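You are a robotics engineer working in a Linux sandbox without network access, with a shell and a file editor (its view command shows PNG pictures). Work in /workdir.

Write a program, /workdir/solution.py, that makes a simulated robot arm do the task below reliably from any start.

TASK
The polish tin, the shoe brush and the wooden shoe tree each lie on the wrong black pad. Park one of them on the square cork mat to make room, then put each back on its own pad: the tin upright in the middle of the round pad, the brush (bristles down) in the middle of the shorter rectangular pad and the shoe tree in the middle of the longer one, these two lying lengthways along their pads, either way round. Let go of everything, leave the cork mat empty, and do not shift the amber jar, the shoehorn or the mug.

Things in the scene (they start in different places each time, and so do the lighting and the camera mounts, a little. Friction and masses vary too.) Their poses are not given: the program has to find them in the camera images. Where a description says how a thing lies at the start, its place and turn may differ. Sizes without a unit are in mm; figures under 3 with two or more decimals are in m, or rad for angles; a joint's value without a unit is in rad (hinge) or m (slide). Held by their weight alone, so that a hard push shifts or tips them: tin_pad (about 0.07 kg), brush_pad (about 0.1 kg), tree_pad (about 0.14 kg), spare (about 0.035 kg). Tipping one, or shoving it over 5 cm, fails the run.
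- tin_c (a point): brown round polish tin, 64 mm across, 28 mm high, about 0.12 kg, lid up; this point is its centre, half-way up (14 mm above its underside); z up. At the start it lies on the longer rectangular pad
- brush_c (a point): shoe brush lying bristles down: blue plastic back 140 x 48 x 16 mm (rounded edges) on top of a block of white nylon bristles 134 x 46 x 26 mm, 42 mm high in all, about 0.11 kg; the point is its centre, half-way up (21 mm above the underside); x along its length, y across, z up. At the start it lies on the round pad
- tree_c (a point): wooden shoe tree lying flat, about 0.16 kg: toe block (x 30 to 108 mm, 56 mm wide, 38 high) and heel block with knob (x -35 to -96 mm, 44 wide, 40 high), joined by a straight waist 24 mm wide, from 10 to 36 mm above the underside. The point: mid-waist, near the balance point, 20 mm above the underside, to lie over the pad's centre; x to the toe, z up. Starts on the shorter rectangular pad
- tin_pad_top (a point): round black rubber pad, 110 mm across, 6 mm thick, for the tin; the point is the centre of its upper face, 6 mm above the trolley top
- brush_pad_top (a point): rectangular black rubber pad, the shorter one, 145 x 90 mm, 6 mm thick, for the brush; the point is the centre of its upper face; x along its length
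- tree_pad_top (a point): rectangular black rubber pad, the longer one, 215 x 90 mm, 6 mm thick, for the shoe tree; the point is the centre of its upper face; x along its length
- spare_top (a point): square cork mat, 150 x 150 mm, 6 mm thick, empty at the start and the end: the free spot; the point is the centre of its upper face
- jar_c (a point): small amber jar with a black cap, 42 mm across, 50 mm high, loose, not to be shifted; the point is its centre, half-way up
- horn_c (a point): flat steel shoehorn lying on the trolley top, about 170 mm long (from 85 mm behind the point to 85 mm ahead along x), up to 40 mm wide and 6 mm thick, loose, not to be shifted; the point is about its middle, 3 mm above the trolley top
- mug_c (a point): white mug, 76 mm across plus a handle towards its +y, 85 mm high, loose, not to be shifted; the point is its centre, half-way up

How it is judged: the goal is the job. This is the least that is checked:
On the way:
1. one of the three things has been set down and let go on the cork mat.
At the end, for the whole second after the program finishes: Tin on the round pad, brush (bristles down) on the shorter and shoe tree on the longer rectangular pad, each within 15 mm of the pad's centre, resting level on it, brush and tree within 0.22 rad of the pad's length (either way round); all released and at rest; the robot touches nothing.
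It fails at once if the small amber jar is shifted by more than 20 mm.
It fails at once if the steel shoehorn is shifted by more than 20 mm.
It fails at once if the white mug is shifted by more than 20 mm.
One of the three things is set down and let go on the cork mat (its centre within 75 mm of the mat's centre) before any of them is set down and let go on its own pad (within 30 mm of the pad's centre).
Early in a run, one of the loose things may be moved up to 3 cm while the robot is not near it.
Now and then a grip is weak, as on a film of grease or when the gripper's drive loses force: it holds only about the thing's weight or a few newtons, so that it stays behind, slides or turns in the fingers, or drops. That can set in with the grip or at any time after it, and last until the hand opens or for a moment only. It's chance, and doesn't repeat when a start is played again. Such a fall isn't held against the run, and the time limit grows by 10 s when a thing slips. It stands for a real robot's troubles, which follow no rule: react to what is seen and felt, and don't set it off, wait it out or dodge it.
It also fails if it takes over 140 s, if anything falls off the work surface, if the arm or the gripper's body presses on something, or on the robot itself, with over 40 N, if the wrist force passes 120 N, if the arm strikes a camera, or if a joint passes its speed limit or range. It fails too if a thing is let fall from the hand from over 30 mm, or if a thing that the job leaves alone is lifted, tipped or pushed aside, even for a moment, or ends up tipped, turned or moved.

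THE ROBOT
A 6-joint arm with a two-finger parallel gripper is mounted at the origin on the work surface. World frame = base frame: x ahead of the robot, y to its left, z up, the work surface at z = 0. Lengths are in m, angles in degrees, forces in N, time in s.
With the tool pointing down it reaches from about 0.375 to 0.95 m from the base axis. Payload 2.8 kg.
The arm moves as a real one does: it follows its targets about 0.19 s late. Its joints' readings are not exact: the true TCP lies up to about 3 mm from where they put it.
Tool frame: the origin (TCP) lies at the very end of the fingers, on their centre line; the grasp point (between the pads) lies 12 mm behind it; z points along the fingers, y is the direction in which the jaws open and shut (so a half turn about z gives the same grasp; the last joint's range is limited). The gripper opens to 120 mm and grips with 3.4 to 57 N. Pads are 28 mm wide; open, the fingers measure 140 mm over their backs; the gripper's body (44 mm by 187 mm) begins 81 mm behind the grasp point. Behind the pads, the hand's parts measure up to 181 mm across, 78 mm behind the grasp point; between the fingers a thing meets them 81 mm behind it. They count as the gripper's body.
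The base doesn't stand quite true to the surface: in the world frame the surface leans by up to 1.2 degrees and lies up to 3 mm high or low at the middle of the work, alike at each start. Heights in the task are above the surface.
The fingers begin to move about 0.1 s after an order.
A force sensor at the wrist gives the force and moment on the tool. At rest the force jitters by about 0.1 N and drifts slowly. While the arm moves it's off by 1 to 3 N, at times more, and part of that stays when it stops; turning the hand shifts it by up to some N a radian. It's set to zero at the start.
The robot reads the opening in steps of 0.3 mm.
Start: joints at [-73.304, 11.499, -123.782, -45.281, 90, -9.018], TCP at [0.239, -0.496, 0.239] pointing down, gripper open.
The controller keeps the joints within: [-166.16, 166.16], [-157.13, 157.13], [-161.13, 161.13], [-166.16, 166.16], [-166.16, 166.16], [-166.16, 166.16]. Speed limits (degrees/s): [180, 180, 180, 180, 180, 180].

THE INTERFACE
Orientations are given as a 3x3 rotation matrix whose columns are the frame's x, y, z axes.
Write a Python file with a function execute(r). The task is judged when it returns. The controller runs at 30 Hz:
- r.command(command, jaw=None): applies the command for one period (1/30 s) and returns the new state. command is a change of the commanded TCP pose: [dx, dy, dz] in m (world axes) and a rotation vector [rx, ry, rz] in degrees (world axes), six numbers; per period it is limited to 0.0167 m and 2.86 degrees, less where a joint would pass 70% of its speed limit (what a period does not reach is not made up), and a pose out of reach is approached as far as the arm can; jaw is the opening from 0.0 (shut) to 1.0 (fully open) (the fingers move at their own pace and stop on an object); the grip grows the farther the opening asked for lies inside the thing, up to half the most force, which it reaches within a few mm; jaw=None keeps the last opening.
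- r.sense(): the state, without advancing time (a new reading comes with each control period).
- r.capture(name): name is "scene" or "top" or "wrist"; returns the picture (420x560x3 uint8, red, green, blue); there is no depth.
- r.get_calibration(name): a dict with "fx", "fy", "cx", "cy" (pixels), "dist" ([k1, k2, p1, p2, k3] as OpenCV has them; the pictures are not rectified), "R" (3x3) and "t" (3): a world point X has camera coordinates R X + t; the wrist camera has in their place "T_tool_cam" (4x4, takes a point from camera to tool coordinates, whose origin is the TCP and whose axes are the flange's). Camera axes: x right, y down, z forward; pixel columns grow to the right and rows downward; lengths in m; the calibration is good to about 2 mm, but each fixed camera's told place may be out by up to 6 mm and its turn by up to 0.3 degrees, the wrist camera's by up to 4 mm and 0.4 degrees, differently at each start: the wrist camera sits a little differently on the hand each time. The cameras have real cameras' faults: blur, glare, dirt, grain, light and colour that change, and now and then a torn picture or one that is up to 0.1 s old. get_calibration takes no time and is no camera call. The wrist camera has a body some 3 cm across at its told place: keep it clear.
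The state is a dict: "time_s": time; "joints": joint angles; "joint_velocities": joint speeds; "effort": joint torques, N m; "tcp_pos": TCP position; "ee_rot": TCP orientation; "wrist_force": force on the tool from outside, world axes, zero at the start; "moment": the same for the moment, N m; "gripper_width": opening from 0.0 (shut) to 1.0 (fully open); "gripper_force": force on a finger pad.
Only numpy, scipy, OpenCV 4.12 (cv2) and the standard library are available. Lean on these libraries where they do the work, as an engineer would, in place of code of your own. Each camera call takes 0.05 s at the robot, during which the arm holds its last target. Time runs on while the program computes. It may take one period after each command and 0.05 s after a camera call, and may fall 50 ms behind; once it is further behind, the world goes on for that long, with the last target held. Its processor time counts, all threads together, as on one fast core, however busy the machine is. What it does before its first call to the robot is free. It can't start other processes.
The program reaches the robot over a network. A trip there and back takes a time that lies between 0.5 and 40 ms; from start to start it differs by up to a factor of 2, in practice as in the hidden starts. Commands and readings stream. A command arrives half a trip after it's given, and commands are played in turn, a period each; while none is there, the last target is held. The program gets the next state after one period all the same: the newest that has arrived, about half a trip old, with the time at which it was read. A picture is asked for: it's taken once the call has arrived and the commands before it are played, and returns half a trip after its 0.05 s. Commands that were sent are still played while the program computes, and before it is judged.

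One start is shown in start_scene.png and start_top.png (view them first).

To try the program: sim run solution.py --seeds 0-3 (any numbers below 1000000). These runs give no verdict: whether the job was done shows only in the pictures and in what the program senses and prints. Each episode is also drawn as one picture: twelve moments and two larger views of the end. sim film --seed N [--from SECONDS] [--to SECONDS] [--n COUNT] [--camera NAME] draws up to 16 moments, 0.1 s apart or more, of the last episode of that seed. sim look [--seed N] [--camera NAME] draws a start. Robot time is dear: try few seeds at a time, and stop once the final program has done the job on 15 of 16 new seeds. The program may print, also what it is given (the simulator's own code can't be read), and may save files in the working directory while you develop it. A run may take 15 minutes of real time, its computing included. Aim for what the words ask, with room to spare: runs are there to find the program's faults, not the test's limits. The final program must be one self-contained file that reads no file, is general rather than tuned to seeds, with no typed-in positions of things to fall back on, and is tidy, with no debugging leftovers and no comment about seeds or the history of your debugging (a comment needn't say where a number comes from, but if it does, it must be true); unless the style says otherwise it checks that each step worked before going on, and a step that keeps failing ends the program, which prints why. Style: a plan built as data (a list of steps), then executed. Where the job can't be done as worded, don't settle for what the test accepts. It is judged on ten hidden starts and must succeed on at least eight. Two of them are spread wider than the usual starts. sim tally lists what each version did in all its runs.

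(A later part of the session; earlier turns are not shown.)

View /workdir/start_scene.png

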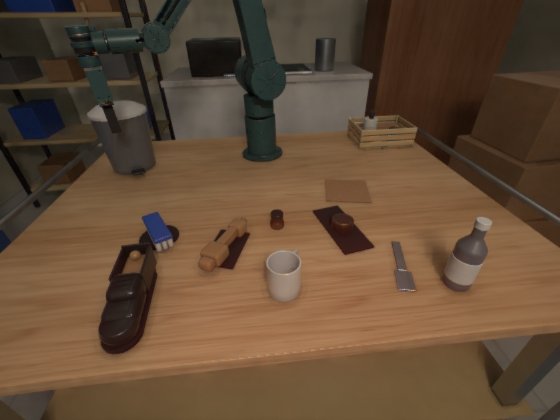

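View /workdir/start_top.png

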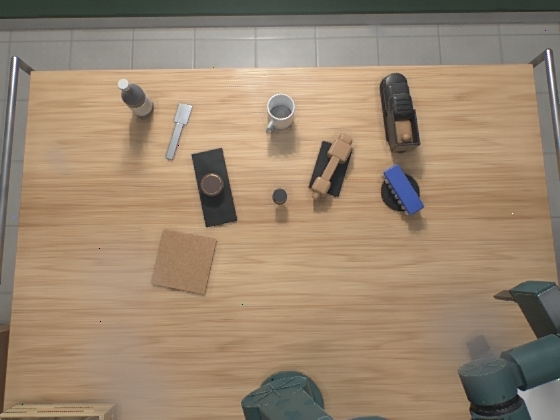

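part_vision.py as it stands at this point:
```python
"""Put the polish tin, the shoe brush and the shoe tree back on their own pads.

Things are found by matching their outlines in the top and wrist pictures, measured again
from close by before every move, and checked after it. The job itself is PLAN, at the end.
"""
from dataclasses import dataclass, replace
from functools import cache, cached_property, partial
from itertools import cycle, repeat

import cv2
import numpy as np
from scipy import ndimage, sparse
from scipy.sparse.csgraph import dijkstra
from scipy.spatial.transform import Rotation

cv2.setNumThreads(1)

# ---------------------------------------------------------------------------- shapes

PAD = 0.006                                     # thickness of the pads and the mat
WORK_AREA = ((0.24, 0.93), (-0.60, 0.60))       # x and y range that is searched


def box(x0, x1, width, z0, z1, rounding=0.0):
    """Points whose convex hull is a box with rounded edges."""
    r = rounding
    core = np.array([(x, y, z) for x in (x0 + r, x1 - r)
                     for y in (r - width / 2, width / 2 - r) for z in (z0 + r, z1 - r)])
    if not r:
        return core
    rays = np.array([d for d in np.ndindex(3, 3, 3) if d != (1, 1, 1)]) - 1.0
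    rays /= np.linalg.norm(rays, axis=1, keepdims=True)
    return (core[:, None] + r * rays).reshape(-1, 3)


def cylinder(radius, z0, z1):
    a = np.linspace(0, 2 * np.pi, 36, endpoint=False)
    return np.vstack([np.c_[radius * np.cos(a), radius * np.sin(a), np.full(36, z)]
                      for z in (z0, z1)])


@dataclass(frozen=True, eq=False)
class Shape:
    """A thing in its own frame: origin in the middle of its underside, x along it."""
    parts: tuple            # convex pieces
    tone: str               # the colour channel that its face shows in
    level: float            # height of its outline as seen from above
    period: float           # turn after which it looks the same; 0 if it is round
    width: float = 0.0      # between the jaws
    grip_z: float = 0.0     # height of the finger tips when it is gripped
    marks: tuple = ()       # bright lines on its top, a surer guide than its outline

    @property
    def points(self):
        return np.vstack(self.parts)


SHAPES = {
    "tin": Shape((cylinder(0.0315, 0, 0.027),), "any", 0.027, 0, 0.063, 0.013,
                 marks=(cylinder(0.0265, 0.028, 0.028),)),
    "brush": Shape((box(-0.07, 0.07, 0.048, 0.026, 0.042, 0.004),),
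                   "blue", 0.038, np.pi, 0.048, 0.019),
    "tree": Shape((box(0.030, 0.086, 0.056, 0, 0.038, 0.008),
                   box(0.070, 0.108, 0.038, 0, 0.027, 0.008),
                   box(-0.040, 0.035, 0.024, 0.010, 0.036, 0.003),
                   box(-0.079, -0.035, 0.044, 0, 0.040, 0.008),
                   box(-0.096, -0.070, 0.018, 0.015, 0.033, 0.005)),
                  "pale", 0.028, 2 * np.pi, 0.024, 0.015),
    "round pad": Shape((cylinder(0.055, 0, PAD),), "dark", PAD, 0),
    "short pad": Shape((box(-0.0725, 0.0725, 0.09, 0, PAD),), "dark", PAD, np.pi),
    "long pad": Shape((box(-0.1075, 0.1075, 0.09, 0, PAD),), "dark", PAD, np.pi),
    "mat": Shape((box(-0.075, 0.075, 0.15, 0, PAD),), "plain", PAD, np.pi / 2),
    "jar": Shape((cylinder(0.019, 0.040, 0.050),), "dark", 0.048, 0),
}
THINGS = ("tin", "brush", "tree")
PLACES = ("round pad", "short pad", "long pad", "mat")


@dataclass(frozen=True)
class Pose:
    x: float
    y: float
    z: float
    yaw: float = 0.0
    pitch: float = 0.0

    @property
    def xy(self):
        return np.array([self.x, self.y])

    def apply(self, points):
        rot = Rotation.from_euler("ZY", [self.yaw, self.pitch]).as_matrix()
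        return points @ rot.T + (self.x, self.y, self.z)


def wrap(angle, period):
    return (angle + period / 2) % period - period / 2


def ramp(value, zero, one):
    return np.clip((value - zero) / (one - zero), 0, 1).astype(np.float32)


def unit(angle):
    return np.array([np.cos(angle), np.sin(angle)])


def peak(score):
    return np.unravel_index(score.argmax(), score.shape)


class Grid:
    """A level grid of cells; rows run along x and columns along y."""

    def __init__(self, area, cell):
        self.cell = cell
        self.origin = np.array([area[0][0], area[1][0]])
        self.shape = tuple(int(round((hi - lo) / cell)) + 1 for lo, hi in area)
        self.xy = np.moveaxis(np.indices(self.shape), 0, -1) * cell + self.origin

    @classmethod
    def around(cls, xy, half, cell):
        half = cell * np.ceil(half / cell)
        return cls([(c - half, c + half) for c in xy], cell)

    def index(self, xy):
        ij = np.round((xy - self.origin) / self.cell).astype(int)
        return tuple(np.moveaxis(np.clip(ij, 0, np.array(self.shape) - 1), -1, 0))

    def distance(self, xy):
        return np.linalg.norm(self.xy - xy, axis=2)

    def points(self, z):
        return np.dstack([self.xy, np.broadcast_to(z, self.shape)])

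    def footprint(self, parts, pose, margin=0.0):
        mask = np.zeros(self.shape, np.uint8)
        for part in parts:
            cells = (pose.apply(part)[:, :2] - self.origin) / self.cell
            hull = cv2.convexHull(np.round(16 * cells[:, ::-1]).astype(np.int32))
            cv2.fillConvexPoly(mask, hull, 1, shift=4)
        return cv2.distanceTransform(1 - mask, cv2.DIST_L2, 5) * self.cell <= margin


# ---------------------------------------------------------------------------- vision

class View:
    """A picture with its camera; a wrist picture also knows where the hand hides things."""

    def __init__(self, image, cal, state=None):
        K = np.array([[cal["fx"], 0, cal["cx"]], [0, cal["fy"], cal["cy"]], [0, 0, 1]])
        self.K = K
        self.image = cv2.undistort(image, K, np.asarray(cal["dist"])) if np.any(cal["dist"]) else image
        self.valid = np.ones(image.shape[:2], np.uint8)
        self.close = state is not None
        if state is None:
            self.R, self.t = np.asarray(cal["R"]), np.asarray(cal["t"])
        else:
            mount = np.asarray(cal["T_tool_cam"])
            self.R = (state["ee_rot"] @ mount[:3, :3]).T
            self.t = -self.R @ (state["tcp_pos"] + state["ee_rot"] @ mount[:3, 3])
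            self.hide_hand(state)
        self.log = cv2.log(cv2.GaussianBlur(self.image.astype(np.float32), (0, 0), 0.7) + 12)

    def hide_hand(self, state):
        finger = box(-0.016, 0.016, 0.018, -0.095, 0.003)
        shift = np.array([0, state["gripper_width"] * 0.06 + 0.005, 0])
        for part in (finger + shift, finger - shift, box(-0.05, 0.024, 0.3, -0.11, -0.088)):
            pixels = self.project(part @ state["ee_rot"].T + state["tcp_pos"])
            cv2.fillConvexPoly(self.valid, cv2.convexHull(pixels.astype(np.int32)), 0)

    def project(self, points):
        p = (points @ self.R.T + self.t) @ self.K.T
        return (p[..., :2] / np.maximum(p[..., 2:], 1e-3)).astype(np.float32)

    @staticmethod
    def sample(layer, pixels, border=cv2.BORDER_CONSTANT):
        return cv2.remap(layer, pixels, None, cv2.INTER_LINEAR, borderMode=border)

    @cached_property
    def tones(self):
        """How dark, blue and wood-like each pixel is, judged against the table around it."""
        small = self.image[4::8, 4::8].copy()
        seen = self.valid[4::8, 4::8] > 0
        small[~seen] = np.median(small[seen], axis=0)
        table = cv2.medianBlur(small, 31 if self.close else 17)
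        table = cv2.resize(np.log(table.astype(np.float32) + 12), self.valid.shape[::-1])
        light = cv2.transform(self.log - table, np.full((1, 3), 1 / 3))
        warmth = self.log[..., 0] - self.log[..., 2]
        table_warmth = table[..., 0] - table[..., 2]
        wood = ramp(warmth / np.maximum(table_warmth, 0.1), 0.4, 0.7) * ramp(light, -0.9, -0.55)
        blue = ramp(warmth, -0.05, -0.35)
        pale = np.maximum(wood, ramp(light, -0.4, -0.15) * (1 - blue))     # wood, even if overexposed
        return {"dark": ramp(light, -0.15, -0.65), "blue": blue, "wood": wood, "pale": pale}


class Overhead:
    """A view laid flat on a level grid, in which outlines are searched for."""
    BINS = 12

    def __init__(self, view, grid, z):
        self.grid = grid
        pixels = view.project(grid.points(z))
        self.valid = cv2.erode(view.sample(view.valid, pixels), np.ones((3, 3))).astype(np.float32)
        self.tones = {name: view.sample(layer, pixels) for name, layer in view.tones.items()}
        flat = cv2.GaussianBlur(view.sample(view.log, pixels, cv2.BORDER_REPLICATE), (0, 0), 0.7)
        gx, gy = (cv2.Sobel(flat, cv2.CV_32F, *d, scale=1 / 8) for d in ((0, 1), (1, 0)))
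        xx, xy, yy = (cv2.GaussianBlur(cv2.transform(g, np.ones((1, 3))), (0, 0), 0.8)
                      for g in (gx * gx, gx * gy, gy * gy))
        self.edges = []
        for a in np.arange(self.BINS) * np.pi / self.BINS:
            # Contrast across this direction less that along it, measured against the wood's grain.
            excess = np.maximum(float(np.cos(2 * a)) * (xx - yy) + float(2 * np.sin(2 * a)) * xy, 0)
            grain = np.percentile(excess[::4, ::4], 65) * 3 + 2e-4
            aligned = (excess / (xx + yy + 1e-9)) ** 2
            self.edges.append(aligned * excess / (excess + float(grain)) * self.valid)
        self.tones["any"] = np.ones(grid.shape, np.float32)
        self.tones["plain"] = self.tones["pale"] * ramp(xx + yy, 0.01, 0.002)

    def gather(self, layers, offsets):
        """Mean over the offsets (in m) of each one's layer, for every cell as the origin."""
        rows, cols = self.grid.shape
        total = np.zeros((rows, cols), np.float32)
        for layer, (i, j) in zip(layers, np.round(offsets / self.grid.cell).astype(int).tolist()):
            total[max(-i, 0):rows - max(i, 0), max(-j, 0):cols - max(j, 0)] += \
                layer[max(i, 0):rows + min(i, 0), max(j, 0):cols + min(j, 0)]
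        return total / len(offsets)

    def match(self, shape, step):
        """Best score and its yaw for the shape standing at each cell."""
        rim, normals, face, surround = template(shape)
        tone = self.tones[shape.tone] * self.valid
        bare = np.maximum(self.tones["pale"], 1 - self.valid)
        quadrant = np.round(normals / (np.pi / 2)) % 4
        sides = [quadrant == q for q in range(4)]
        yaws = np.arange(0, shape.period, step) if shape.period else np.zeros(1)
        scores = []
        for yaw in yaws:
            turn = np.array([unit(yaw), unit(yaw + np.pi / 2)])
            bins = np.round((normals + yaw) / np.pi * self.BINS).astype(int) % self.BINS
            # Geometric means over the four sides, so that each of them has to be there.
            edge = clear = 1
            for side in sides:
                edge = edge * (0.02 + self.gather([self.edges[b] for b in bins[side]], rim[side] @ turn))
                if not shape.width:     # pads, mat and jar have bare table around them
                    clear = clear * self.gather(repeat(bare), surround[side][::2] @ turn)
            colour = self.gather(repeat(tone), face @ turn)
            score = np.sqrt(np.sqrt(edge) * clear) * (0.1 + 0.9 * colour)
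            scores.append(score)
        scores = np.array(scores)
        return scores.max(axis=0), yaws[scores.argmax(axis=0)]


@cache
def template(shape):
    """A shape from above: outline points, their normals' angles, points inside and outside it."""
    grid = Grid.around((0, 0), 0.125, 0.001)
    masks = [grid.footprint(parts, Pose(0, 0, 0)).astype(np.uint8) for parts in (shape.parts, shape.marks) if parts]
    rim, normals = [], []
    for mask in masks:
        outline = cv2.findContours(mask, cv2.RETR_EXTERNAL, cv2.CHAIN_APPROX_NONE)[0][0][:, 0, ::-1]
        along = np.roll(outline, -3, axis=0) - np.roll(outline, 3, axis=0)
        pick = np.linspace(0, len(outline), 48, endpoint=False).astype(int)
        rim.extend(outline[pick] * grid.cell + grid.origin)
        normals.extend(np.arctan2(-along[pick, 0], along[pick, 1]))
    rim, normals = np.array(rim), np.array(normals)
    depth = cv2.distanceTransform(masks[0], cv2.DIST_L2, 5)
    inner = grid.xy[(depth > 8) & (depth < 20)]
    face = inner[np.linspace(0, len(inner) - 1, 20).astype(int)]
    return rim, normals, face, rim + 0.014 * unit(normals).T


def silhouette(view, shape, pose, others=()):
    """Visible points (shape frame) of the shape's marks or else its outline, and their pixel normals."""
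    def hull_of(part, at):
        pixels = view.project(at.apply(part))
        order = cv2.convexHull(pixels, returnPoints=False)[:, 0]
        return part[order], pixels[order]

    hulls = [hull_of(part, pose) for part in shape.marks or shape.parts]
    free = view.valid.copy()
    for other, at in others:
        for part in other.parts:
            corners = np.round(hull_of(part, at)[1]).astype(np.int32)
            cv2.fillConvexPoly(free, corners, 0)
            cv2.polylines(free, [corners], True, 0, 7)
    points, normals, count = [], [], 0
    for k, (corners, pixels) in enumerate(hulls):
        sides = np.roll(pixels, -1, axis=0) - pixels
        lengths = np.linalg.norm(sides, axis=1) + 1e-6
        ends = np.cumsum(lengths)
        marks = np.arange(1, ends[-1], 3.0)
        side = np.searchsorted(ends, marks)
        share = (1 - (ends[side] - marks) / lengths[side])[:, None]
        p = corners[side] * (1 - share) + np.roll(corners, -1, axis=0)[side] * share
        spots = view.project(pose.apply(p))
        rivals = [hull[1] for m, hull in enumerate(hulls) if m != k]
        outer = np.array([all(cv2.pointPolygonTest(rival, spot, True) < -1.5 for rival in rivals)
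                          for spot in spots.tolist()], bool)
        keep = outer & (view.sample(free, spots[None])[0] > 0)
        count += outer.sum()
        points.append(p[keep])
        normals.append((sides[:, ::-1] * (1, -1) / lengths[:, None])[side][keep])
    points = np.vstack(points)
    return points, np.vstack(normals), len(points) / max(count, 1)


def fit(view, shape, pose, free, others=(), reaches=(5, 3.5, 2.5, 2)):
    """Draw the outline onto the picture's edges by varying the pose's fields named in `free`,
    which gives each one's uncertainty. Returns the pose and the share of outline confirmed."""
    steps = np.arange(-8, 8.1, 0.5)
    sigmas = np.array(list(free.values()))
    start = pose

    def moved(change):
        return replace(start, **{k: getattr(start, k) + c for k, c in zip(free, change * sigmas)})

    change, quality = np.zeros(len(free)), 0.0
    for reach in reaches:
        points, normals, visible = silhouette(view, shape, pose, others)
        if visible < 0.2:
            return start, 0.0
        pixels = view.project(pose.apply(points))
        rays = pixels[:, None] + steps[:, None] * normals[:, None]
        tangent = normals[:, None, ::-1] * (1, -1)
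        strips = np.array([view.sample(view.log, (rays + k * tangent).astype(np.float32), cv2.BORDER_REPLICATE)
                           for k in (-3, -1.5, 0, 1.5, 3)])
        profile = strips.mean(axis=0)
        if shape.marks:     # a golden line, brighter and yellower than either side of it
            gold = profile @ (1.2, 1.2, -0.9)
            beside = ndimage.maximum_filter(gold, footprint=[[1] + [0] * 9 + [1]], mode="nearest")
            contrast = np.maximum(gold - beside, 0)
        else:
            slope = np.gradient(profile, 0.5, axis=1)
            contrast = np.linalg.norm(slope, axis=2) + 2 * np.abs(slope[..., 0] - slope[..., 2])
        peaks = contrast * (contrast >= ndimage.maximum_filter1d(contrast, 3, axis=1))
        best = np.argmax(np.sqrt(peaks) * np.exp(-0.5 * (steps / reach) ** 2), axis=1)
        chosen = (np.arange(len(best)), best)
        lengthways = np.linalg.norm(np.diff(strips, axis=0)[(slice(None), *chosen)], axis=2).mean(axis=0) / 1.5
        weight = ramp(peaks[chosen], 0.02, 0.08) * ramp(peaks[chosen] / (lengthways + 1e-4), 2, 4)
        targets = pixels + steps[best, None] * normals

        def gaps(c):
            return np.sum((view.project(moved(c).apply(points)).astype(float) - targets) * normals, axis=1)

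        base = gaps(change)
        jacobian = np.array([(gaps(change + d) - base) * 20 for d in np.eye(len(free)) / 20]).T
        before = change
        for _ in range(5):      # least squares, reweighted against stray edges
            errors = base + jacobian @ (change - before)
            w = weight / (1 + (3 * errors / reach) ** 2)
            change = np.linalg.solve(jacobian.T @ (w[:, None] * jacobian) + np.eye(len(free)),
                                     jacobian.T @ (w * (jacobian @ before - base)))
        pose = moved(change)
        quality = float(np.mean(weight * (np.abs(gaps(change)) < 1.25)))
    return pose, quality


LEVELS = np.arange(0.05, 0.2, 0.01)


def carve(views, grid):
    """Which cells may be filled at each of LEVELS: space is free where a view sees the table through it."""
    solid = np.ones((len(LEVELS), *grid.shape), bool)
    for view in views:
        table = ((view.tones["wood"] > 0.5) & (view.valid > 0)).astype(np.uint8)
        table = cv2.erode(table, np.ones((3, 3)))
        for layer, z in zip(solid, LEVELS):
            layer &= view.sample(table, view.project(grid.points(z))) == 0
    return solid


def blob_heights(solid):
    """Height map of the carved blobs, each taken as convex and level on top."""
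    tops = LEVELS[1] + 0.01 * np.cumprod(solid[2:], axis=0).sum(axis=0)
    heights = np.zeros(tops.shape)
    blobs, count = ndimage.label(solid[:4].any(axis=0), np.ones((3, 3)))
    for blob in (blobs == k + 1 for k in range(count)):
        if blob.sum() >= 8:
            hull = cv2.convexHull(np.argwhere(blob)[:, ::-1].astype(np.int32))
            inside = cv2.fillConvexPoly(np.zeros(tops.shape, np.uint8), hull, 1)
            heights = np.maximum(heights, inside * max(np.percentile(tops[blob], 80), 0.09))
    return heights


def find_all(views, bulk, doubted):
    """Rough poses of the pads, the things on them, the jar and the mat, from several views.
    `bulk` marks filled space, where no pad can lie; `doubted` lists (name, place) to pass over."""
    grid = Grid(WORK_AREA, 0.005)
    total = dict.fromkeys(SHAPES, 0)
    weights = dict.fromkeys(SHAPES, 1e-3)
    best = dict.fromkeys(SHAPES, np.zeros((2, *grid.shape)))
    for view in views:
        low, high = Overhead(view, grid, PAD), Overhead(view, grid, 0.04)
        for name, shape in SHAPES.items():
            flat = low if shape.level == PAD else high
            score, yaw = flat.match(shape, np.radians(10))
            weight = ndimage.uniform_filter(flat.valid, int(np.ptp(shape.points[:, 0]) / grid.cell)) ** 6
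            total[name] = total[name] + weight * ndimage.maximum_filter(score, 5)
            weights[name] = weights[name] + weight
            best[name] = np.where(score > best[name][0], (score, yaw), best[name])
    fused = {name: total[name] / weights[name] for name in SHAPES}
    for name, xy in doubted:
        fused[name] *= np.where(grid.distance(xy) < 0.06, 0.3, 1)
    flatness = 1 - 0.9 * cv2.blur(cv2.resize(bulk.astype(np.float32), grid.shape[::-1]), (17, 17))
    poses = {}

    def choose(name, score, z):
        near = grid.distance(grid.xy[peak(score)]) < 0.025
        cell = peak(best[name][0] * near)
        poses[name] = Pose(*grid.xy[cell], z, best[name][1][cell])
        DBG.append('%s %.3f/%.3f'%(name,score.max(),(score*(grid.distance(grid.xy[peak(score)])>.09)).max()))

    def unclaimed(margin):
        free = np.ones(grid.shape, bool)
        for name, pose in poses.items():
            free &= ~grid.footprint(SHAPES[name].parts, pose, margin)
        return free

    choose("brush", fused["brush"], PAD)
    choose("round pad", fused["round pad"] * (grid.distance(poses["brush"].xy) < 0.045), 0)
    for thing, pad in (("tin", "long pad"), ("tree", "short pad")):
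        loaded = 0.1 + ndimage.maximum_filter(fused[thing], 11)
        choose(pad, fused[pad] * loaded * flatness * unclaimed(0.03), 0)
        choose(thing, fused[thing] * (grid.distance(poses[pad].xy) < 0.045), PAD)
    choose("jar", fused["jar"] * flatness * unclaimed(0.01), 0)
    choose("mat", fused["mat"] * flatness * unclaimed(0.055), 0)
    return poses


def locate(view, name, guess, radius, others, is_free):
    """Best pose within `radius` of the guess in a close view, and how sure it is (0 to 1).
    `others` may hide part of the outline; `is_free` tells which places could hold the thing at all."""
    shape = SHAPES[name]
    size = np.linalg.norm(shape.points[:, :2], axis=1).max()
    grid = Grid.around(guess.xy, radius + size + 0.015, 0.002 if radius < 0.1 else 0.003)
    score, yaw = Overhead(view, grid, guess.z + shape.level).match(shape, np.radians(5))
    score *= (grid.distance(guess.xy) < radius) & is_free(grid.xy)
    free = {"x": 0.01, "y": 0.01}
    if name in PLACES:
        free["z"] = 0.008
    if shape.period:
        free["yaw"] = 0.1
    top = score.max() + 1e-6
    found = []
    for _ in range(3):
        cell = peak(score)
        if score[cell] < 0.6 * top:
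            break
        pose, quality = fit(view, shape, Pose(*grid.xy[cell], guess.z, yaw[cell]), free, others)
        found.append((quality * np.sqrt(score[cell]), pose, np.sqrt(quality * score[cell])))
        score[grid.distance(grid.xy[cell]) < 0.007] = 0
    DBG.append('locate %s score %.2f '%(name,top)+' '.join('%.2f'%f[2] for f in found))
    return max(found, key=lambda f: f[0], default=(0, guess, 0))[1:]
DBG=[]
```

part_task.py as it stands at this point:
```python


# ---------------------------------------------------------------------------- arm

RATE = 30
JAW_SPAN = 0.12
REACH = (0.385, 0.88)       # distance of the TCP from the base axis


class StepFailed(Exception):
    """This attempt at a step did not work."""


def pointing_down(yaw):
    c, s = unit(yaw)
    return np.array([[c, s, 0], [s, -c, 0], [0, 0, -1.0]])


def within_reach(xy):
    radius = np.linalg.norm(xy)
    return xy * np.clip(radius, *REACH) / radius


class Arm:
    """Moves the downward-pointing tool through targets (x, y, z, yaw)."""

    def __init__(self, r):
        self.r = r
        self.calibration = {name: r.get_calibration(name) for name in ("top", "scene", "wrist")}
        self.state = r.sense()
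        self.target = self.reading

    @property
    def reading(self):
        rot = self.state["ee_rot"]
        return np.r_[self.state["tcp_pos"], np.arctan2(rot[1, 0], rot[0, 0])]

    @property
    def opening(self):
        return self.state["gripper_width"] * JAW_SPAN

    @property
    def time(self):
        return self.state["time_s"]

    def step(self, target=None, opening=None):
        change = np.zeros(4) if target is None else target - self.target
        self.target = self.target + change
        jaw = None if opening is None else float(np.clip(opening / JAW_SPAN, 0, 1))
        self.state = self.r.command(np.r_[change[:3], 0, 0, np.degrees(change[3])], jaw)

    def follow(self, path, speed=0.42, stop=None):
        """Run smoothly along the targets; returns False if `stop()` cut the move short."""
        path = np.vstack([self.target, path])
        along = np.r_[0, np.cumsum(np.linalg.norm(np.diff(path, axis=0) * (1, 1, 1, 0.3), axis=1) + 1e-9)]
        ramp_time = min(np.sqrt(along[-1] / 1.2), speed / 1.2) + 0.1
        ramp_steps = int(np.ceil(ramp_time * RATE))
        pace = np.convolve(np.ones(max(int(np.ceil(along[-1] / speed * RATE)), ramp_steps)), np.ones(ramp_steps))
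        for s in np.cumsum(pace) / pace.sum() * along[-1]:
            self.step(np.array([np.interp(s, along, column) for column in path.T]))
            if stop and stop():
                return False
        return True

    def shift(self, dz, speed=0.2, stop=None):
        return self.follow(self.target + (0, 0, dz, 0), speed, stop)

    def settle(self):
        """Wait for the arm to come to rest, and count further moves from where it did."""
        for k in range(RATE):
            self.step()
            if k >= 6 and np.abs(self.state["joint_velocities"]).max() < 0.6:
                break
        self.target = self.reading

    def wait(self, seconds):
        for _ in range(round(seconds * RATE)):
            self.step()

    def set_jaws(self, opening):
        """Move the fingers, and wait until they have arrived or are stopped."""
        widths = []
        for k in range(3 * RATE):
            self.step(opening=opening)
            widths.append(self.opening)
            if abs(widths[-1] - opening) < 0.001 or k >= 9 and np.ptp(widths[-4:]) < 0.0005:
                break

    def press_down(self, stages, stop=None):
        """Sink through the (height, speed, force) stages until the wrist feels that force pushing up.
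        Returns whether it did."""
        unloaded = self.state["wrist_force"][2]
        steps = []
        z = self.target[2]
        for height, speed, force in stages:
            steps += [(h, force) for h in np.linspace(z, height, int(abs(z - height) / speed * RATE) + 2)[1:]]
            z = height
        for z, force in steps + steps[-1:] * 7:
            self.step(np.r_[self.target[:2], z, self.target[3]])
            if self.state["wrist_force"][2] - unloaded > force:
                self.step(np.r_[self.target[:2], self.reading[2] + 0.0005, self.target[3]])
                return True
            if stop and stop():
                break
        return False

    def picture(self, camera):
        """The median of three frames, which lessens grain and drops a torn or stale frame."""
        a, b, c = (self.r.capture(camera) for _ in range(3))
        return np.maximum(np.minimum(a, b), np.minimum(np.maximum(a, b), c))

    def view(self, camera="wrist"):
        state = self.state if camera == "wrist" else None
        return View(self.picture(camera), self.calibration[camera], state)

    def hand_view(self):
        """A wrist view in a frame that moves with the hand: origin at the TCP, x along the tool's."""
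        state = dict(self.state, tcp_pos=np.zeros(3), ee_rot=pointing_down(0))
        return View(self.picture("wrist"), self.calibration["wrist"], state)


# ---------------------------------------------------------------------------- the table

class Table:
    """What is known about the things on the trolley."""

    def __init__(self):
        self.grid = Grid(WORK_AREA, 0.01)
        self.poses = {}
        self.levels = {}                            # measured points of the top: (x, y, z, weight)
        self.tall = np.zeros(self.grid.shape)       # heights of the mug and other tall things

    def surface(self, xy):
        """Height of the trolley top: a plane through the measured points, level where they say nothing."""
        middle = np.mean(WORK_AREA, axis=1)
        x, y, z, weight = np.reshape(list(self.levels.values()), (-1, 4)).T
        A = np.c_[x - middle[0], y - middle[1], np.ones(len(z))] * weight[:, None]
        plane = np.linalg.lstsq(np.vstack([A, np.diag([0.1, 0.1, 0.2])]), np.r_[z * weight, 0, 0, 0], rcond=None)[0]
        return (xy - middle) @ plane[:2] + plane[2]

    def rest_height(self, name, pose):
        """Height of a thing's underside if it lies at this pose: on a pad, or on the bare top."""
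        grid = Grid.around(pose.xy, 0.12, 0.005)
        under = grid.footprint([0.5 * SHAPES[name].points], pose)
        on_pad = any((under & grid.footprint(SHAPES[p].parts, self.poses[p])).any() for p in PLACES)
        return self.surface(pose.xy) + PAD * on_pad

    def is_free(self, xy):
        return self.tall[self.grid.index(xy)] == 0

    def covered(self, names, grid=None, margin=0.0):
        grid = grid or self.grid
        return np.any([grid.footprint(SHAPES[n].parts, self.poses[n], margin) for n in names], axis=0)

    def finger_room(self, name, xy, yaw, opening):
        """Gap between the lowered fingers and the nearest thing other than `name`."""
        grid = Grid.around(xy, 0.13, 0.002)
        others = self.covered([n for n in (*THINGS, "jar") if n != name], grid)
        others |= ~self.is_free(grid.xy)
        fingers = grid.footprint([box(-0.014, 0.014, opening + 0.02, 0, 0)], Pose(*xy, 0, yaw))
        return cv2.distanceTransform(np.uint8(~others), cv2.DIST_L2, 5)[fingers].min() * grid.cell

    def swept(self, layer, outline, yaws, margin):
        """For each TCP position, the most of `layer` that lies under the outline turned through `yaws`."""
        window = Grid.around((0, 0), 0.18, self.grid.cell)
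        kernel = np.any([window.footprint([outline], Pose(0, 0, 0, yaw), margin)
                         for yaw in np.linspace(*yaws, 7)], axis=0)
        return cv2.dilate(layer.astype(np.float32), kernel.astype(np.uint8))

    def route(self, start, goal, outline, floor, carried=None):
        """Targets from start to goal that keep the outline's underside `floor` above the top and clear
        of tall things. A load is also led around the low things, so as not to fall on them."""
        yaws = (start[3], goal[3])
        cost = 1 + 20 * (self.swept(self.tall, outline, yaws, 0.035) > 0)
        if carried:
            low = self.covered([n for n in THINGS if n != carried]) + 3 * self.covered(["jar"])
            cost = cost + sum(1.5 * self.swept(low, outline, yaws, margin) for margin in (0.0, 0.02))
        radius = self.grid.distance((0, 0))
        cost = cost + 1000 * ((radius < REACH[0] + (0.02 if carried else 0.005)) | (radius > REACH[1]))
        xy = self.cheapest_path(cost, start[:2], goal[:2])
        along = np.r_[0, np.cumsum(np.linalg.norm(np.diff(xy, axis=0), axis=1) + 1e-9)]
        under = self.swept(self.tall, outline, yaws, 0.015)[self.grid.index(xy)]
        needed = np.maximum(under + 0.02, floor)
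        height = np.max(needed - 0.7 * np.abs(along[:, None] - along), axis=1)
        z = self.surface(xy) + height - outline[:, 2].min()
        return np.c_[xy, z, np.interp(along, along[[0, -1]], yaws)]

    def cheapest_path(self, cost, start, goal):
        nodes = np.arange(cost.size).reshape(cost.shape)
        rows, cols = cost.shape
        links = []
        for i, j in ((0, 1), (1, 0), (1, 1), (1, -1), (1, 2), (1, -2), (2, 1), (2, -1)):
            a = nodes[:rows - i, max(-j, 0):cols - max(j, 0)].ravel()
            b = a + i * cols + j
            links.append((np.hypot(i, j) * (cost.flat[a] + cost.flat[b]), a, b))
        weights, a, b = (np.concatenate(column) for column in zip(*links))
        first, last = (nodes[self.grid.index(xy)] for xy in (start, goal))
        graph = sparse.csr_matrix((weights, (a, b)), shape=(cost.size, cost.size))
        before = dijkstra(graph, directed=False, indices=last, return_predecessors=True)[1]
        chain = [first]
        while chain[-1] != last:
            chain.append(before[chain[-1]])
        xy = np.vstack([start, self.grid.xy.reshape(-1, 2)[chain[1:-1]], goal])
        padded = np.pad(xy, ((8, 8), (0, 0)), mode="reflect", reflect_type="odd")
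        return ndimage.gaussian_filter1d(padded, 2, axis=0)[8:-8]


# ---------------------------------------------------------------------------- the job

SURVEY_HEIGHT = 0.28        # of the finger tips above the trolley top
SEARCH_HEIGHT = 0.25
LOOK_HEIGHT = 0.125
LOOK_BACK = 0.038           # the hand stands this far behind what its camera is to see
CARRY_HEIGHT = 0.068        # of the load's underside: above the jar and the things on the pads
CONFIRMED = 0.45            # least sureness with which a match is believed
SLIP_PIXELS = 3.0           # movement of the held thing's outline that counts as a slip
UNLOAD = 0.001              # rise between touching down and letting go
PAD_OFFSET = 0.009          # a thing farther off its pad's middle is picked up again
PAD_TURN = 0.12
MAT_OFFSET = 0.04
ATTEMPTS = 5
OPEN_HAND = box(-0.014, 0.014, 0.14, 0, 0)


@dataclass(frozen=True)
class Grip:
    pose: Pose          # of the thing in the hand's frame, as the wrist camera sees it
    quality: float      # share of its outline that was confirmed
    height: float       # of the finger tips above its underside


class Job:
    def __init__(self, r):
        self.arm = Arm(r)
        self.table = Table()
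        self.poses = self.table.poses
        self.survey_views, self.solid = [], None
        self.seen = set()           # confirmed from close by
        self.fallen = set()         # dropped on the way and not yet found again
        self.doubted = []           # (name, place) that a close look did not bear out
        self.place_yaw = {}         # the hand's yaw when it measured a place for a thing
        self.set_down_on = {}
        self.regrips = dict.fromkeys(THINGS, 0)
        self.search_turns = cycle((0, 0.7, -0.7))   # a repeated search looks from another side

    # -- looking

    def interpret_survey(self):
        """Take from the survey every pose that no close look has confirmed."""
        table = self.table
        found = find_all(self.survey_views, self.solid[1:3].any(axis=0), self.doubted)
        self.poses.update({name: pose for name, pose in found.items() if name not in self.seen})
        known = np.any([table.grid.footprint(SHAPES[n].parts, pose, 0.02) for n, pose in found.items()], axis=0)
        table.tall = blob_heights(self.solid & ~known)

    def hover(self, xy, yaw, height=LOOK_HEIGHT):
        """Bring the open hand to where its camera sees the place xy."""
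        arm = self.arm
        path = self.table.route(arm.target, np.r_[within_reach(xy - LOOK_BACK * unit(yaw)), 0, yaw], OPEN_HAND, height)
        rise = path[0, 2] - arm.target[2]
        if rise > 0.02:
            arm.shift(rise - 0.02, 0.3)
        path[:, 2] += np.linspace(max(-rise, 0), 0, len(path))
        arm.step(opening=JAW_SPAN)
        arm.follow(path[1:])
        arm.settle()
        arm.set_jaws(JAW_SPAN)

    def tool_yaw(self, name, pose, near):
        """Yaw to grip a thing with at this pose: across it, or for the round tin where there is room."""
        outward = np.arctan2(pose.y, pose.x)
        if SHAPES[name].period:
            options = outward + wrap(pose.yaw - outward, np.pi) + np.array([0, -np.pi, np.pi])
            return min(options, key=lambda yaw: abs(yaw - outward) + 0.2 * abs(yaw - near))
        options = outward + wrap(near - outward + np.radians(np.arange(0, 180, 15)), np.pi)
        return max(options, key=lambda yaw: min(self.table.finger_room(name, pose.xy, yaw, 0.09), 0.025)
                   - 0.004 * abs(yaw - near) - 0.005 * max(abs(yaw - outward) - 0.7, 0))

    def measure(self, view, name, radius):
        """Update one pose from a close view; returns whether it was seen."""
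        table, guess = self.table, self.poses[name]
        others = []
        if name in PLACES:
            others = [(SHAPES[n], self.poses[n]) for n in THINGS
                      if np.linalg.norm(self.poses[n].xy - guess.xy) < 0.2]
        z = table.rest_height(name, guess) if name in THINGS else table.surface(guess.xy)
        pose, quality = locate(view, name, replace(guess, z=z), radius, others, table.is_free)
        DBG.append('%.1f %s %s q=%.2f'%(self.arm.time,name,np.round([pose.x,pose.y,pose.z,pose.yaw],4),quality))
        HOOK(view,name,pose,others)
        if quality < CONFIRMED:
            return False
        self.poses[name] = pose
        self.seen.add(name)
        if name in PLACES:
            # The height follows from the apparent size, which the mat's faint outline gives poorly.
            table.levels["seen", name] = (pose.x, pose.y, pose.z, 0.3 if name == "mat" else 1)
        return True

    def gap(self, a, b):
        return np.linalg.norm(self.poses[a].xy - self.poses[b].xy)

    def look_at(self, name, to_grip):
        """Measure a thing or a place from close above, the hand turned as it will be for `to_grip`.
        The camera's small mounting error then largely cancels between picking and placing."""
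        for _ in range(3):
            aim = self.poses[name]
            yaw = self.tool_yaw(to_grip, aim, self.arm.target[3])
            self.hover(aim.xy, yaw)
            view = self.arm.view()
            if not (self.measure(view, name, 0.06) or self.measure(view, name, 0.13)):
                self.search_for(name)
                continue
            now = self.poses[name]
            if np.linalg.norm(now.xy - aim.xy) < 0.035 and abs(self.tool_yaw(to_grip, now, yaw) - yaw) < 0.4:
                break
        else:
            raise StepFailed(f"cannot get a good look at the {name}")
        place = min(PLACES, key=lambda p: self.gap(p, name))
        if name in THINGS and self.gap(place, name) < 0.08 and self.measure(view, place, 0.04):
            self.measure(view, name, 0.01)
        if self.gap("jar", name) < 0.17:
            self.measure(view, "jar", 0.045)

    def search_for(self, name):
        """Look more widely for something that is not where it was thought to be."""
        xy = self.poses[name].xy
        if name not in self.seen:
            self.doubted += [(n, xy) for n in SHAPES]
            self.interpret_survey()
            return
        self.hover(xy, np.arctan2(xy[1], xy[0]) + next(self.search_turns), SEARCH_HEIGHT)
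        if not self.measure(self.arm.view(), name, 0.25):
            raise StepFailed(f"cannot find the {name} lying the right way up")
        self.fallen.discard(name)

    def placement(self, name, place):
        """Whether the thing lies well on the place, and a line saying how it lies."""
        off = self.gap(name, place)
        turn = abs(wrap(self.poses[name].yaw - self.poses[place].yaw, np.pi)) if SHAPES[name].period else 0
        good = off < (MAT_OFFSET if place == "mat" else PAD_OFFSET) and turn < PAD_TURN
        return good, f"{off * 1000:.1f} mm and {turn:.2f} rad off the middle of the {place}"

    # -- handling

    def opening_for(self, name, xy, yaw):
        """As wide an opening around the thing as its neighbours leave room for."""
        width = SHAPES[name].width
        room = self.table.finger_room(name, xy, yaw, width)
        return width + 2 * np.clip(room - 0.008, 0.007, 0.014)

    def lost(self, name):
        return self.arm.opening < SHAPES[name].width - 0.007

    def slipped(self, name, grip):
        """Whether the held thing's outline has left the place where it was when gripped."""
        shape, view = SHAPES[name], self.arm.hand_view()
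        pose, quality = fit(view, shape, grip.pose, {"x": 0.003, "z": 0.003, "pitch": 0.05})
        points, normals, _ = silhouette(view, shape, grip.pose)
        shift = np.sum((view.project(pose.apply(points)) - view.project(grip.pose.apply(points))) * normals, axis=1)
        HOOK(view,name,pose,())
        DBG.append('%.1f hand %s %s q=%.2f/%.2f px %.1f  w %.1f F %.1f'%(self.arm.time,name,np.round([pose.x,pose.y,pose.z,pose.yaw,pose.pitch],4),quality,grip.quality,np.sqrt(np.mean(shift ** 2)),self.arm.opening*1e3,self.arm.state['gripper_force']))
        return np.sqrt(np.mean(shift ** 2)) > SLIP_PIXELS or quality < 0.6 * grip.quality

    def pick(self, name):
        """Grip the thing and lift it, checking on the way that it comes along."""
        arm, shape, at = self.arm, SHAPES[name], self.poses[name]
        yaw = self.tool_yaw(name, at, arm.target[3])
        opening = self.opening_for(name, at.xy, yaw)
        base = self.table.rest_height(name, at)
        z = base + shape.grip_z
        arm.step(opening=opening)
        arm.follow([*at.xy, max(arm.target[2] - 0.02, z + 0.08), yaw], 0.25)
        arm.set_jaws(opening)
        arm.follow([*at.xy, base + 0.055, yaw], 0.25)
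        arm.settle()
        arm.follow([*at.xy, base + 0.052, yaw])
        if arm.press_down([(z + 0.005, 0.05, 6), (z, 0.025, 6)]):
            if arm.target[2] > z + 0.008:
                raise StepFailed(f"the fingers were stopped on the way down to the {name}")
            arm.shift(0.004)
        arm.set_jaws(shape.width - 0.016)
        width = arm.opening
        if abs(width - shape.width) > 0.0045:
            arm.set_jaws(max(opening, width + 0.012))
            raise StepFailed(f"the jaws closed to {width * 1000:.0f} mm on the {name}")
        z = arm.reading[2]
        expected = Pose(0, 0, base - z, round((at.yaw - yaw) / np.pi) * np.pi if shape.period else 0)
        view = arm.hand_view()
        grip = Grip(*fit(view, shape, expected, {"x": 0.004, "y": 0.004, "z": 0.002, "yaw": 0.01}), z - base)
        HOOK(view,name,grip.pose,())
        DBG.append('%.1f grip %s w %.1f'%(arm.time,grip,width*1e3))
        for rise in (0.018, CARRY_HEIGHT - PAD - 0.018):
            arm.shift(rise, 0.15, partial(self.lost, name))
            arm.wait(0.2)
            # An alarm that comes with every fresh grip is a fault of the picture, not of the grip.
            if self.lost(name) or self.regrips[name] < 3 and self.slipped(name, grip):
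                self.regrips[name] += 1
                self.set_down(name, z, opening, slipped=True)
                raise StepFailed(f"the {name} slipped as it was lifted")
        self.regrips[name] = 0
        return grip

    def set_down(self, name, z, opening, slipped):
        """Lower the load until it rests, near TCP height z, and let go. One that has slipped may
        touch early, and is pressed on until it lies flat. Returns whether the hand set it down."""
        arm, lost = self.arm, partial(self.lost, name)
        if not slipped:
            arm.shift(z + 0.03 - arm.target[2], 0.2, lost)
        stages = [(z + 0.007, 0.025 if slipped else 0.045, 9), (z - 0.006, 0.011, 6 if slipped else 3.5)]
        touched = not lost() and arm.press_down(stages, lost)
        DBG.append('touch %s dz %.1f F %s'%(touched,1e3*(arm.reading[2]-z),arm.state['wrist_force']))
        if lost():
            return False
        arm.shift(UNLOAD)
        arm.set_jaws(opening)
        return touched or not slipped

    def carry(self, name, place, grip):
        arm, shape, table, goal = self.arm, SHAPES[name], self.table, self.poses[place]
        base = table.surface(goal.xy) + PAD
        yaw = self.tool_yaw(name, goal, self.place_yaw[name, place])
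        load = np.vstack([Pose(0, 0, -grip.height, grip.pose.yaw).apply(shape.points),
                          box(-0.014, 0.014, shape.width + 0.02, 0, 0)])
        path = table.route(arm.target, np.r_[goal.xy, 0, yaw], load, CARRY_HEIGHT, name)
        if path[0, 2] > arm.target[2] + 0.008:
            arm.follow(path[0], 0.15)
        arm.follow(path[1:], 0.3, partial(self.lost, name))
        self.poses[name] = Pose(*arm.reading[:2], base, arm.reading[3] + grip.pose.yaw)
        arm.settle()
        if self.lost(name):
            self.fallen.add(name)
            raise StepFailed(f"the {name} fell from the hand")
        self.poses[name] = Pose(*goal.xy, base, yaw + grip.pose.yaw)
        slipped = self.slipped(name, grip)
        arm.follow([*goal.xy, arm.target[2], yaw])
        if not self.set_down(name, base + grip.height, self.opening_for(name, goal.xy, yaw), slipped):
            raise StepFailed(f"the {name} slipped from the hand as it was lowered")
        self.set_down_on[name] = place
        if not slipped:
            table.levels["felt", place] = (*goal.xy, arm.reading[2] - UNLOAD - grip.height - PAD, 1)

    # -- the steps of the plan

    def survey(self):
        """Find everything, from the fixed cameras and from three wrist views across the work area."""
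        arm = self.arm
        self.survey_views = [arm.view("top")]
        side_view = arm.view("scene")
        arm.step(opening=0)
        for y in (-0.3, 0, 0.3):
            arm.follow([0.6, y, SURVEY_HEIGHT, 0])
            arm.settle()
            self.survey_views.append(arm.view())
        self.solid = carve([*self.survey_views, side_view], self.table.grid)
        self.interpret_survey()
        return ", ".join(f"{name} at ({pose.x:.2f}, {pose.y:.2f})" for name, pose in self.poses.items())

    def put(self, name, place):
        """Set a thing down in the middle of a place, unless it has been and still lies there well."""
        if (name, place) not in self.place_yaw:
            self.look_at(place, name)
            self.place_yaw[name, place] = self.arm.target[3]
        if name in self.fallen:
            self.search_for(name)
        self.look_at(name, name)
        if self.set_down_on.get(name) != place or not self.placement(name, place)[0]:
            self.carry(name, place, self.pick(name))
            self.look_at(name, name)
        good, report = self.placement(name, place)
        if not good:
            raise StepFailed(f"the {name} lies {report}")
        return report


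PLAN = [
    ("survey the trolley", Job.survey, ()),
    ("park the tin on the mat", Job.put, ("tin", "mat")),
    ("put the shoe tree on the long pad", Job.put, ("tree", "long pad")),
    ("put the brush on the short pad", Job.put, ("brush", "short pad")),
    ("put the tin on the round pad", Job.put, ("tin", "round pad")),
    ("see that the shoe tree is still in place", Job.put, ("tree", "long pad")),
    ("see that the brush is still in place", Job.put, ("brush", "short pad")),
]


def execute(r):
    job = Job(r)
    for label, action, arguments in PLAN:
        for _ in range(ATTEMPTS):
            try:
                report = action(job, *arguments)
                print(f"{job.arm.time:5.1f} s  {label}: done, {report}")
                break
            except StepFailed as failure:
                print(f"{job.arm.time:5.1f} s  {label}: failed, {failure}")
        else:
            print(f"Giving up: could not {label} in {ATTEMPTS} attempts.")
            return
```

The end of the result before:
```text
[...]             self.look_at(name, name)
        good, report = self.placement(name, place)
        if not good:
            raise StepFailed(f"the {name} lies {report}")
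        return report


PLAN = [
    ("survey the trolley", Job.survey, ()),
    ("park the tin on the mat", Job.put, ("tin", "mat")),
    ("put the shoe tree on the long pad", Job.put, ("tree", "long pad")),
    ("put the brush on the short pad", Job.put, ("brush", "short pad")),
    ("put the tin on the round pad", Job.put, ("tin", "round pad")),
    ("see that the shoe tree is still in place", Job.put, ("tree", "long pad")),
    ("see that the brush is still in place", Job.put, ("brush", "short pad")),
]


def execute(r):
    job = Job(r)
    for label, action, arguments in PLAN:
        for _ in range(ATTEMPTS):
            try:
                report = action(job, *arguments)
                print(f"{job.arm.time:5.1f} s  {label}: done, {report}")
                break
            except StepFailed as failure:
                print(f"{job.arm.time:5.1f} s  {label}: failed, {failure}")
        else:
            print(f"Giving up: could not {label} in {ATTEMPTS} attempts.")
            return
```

```bash
cd /workdir; python3 - <<'E'
s=open('part_vision.py').read()
s=s.replace("marks = np.arange(1, ends[-1], 3.0)","along = np.arange(1, ends[-1], 3.0)").replace("np.searchsorted(ends, marks)","np.searchsorted(ends, along)").replace("(ends[side] - marks)","(ends[side] - along)")
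s=s.replace('state["gripper_width"] * 0.06 + 0.005','state["gripper_width"] * JAW_SPAN / 2 + 0.005')
s=s.replace("WORK_AREA = ((0.24","JAW_SPAN = 0.12                                 # the gripper's full opening\nWORK_AREA = ((0.24")
s=s.replace("""            score = np.sqrt(np.sqrt(edge) * clear) * (0.1 + 0.9 * colour)
            scores.append(score)
""","""            scores.append(np.sqrt(np.sqrt(edge) * clear) * (0.1 + 0.9 * colour))
""")
s=s.replace('''        K = np.array([[cal["fx"], 0, cal["cx"]], [0, cal["fy"], cal["cy"]], [0, 0, 1]])
        self.K = K
        self.image = cv2.undistort(image, K, ''','''        self.K = np.array([[cal["fx"], 0, cal["cx"]], [0, cal["fy"], cal["cy"]], [0, 0, 1]])
        self.image = cv2.undistort(image, self.K, ''')
open('part_vision.py','w').write(s)
s=open('part_task.py').read()
s=s.replace("JAW_SPAN = 0.12\n","")
s=s.replace('''    def carry(self, name, place, grip):
''','''    def carry(self, name, place, grip):
        """Take the held thing to the middle of the place and set it down there."""
''')
s=s.replace("    (\"survey the trolley\"","    # (what for, step, its arguments)\n    (\"survey the trolley\"")
open('part_task.py','w').write(s)
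E
cat > part_inject.py <<'E'

_pick=Job.pick; _carry=Job.carry; N={}
def pick(self,name):
    N[name]=N.get(name,0)+1; arm=self.arm; mode=MODES[int(abs(arm.calibration['top']['t'][0])*1e6)%1==0 and (arm.calibration['top']['t'][0]>-9) and SEL(arm)][name]
    self.mode=mode if N[name]==1 else None
    if self.mode=='stay':
        hv=arm.hand_view
        def once():
            del arm.hand_view; v=hv(); arm.set_jaws(arm.opening+0.002); return v
        arm.hand_view=once
    if self.mode=='turn':
        p=self.poses[name]; d=(0.035 if name=='brush' else -0.014)*unit(p.yaw); self.poses[name]=replace(p,x=p.x+d[0],y=p.y+d[1])
    print('inject',name,self.mode)
    return _pick(self,name)
def carry(self,name,place,grip):
    if self.mode=='turn':
        w=self.arm.opening; self.arm.step(opening=w+0.0001)
        for k in range(40):
            self.arm.step()
            if self.arm.state['gripper_force']<1.5: break
            if k%5==4: w+=0.0002; self.arm.step(opening=w)
        print('loose',self.arm.state['gripper_force'],self.arm.opening); self.arm.wait(0.1); self.arm.step(opening=SHAPES[name].width-0.016)
    return _carry(self,name,place,grip)
SEL=lambda arm: int(abs(arm.calibration['top']['t'][0])*1e6)==2865 and 1 or 0
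MODES=[dict(tin='stay',tree='stay',brush='turn'),dict(tin=None,tree='turn',brush='stay')]
Job.pick=pick; Job.carry=carry
E
rm logs/*; cat part_vision.py part_task.py part_dev.py part_inject.py > devi.py; sim run devi.py --seeds 100,101; grep -h -E "hand|touch" logs/*.txt | cut -c1-130
```

```text
seed 100: ran (115.45 s, 2.07 s of it while the program computed)
  peaks (forces smoothed over 0.04 s; joint_speed as a share of its limit): {'wrist_N': 11.03, 'joint_speed': 0.37}
  printed:
    TAG 2865
    >>>   6.5 s  survey the trolley: done, brush at (0.53, -0.39), round pad at (0.52, -0.40), long pad at (0.49, 0.28), tin at (0.49, 0.28), short pad at (0.66, 0.11), tree at (0.68, 0.13), jar at (0.56, 0.03), mat at (0.52, -0.18)
    >>> inject tin None
    >>>  25.5 s  park the tin on the mat: done, 1.7 mm and 0.00 rad off the middle of the mat
    >>> inject tree turn
    >>> loose 0.17573915189132094 0.024175882744836775
    >>>  36.9 s  put the shoe tree on the long pad: failed, the tree fell from the hand
    >>> inject tree None
    >>>  53.4 s  put the shoe tree on the long pad: done, 1.4 mm and 0.01 rad off the middle of the long pad
    >>> inject brush stay
    >>>  68.4 s  put the brush on the short pad: failed, the brush slipped as it was lifted
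    >>> inject brush None
    >>>  84.7 s  put the brush on the short pad: done, 1.6 mm and 0.00 rad off the middle of the short pad
    >>> inject tin None
    >>>  94.3 s  put the tin on the round pad: failed, the tin slipped as it was lifted
    >>> inject tin None
    >>> 108.5 s  put the tin on the round pad: done, 2.0 mm and 0.00 rad off the middle of the round pad
    >>> 111.5 s  see that the shoe tree is still in place: done, 1.3 mm and 0.01 rad off the middle of the long pad
    >>> 113.7 s  see that the brush is still in place: done, 1.3 mm and 0.00 rad off the middle of the short pad
seed 101: ran (111.49 s, 1.87 s of it while the program computed)
  peaks (forces smoothed over 0.04 s; joint_speed as a share of its limit): {'wrist_N': 14.48, 'joint_speed': 0.39}
  printed:
    TAG 22823
    >>>   6.4 s  survey the trolley: done, brush at (0.44, -0.32), round pad at (0.45, -0.31), long pad at (0.49, 0.16), tin at (0.49, 0.17), short pad at (0.59, -0.15), tree at (0.59, -0.15), jar at (0.49, -0.01), mat at (0.61, 0.37)
    >>> inject tin stay
    >>>  18.2 s  park the tin on the mat: failed, the tin slipped as it was lifted
    >>> inject tin None
    >>>  32.5 s  park the tin on the mat: done, 2.3 mm and 0.00 rad off the middle of the mat
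    >>> inject tree stay
    >>>  44.2 s  put the shoe tree on the long pad: failed, the tree slipped as it was lifted
    >>> inject tree None
    >>>  59.0 s  put the shoe tree on the long pad: done, 1.0 mm and 0.00 rad off the middle of the long pad
    >>> inject brush turn
    >>> loose 0.6918130628764629 0.04806395736175882
    >>>  69.9 s  put the brush on the short pad: failed, the brush fell from the hand
    >>> inject brush None
    >>>  86.4 s  put the brush on the short pad: done, 2.3 mm and 0.00 rad off the middle of the short pad
    >>> inject tin None
    >>> 105.3 s  put the tin on the round pad: done, 1.7 mm and 0.00 rad off the middle of the round pad
    >>> 107.7 s  see that the shoe tree is still in place: done, 0.8 mm and 0.00 rad off the middle of the long pad
    >>> 109.8 s  see that the brush is still in place: done, 2.5 mm and 0.00 rad off the middle of the short pad
seed 100 drawn, picture: /workdir/pics/film_34_100.png
seed 101 drawn, picture: /workdir/pics/film_34_101.png
2 run
15.5 hand tin [ 0.0019 -0.0001 -0.0251  0.0003 -0.0567] q=0.86/1.00 px 9.4  w 64.5 F 0.0
touch False dz -6.4 F [-0.2421 -0.2239  0.2614]
24.6 hand tin [-0.0004 -0.0001 -0.0112  0.0004 -0.0032] q=1.00/1.00 px 0.0  w 62.5 F 28.5
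25.6 hand tin [-0.0004 -0.0001 -0.0112  0.0004 -0.0031] q=1.00/1.00 px 0.0  w 62.5 F 28.5
27.4 hand tin [-0.0003 -0.0001 -0.0111  0.0004 -0.0062] q=1.00/1.00 px 0.1  w 62.5 F 28.5
touch True dz -2.0 F [-1.265  -0.6795  5.4464]
41.4 hand tree [-0.002  -0.0001 -0.0202 -0.0022  0.098 ] q=0.77/0.87 px 5.5  w 25.9 F 0.0
touch False dz -6.4 F [-0.3514 -0.6684 -0.1465]
50.7 hand tree [-0.0002  0.0002 -0.011  -0.0053 -0.0067] q=0.91/0.85 px 0.3  w 23.9 F 28.3
51.6 hand tree [ 0.0006  0.0002 -0.015  -0.0053 -0.0534] q=0.88/0.85 px 0.8  w 23.9 F 28.3
53.9 hand tree [ 0.0003  0.0002 -0.0133 -0.0053 -0.0276] q=0.82/0.85 px 0.6  w 23.9 F 28.3
touch True dz -1.7 F [-3.8891 -0.7197  5.399 ]
67.4 hand brush [-0.0017  0.0006 -0.0184 -0.001  -0.0014] q=0.23/0.15 px 0.3  w 47.8 F 28.5
68.4 hand brush [-0.0003  0.0006 -0.018  -0.001   0.0038] q=0.27/0.15 px 1.4  w 47.8 F 28.5
>>>  69.9 s  put the brush on the short pad: failed, the brush fell from the hand
78.7 hand brush [-0.0017  0.0001 -0.0148 -0.0018  0.0251] q=0.99/0.91 px 0.2  w 47.8 F 28.5
79.6 hand brush [-0.0011  0.0001 -0.016  -0.0018  0.0069] q=1.00/0.91 px 0.1  w 47.8 F 28.5
81.5 hand brush [-0.0004  0.0001 -0.0143 -0.0018 -0.0195] q=1.00/0.91 px 0.8  w 47.8 F 28.5
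touch True dz -0.2 F [-4.5825  0.8796  7.9921]
95.8 hand tin [-0.0004 -0.0002 -0.0099 -0.0001 -0.0028] q=1.00/1.00 px 0.0  w 62.5 F 28.5
96.7 hand tin [-0.0006 -0.0002 -0.0101 -0.0001  0.0012] q=1.00/1.00 px 0.1  w 62.5 F 28.5
100.6 hand tin [-0.0003 -0.0002 -0.0099 -0.0001 -0.0053] q=1.00/1.00 px 0.1  w 62.5 F 28.5
touch True dz 0.5 F [-2.3407  1.5292  5.0522]
17.1 hand tin [-0.0013  0.0005 -0.0127  0.     -0.0007] q=1.00/1.00 px 0.0  w 62.5 F 28.5
18.1 hand tin [-0.0013  0.0005 -0.0128  0.      0.0001] q=1.00/1.00 px 0.1  w 62.5 F 28.5
20.8 hand tin [-0.001   0.0005 -0.0123  0.     -0.0005] q=1.00/1.00 px 0.2  w 62.5 F 28.5
touch True dz 2.3 F [-0.5385  1.2778  3.3141]
34.6 hand tree [ 0.0028  0.0007 -0.01   -0.0032 -0.0118] q=0.35/0.32 px 1.8  w 23.9 F 28.3
35.6 hand tree [ 0.0014  0.0007 -0.01   -0.0032  0.0089] q=0.37/0.32 px 0.6  w 23.9 F 28.3
>>>  36.9 s  put the shoe tree on the long pad: failed, the tree fell from the hand
45.4 hand tree [-0.0002  0.0006 -0.0127 -0.0032 -0.0082] q=0.86/0.81 px 0.2  w 23.9 F 28.5
46.4 hand tree [-0.      0.0006 -0.0127 -0.0032 -0.0101] q=0.81/0.81 px 0.1  w 23.9 F 28.5
48.5 hand tree [ 0.0001  0.0006 -0.0154 -0.0032 -0.0247] q=0.85/0.81 px 0.6  w 23.9 F 28.5
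touch True dz -0.7 F [-2.6853 -0.7321  4.4585]
62.9 hand brush [-0.0036  0.0007 -0.0262  3.1389 -0.0787] q=0.66/1.00 px 2.7  w 49.8 F 0.1
63.9 hand brush [ 0.0034  0.0007 -0.0129  3.1389 -0.0113] q=0.36/1.00 px 4.9  w 49.8 F 0.0
touch False dz -6.5 F [ 0.506  -0.0568  0.2279]
74.7 hand brush [-0.0011  0.0008 -0.0153  3.1361 -0.0095] q=1.00/1.00 px 0.3  w 47.8 F 11.4
75.7 hand brush [-0.0012  0.0008 -0.0153  3.1361 -0.0102] q=1.00/1.00 px 0.3  w 47.8 F 11.4
79.4 hand brush [-0.001   0.0008 -0.0183  3.1361 -0.0027] q=1.00/1.00 px 0.7  w 47.8 F 11.4
touch False dz -5.9 F [0.1102 1.4909 1.0835]
94.0 hand tin [ 0.0008  0.0006 -0.0102  0.0002  0.0291] q=0.07/1.00 px 2.3  w 59.6 F 3.1
touch False dz 18.5 F [ 0.2144 -1.0087  4.5715]
100.7 hand tin [-0.      0.0006 -0.0101  0.0001 -0.0038] q=1.00/1.00 px 0.0  w 62.5 F 28.5
101.7 hand tin [-0.      0.0006 -0.0101  0.0001 -0.0033] q=1.00/1.00 px 0.0  w 62.5 F 28.5
103.5 hand tin [-0.0001  0.0006 -0.0102  0.0001 -0.0016] q=1.00/1.00 px 0.0  w 62.5 F 28.5
touch True dz 0.1 F [-2.757   3.053   7.4079]
```

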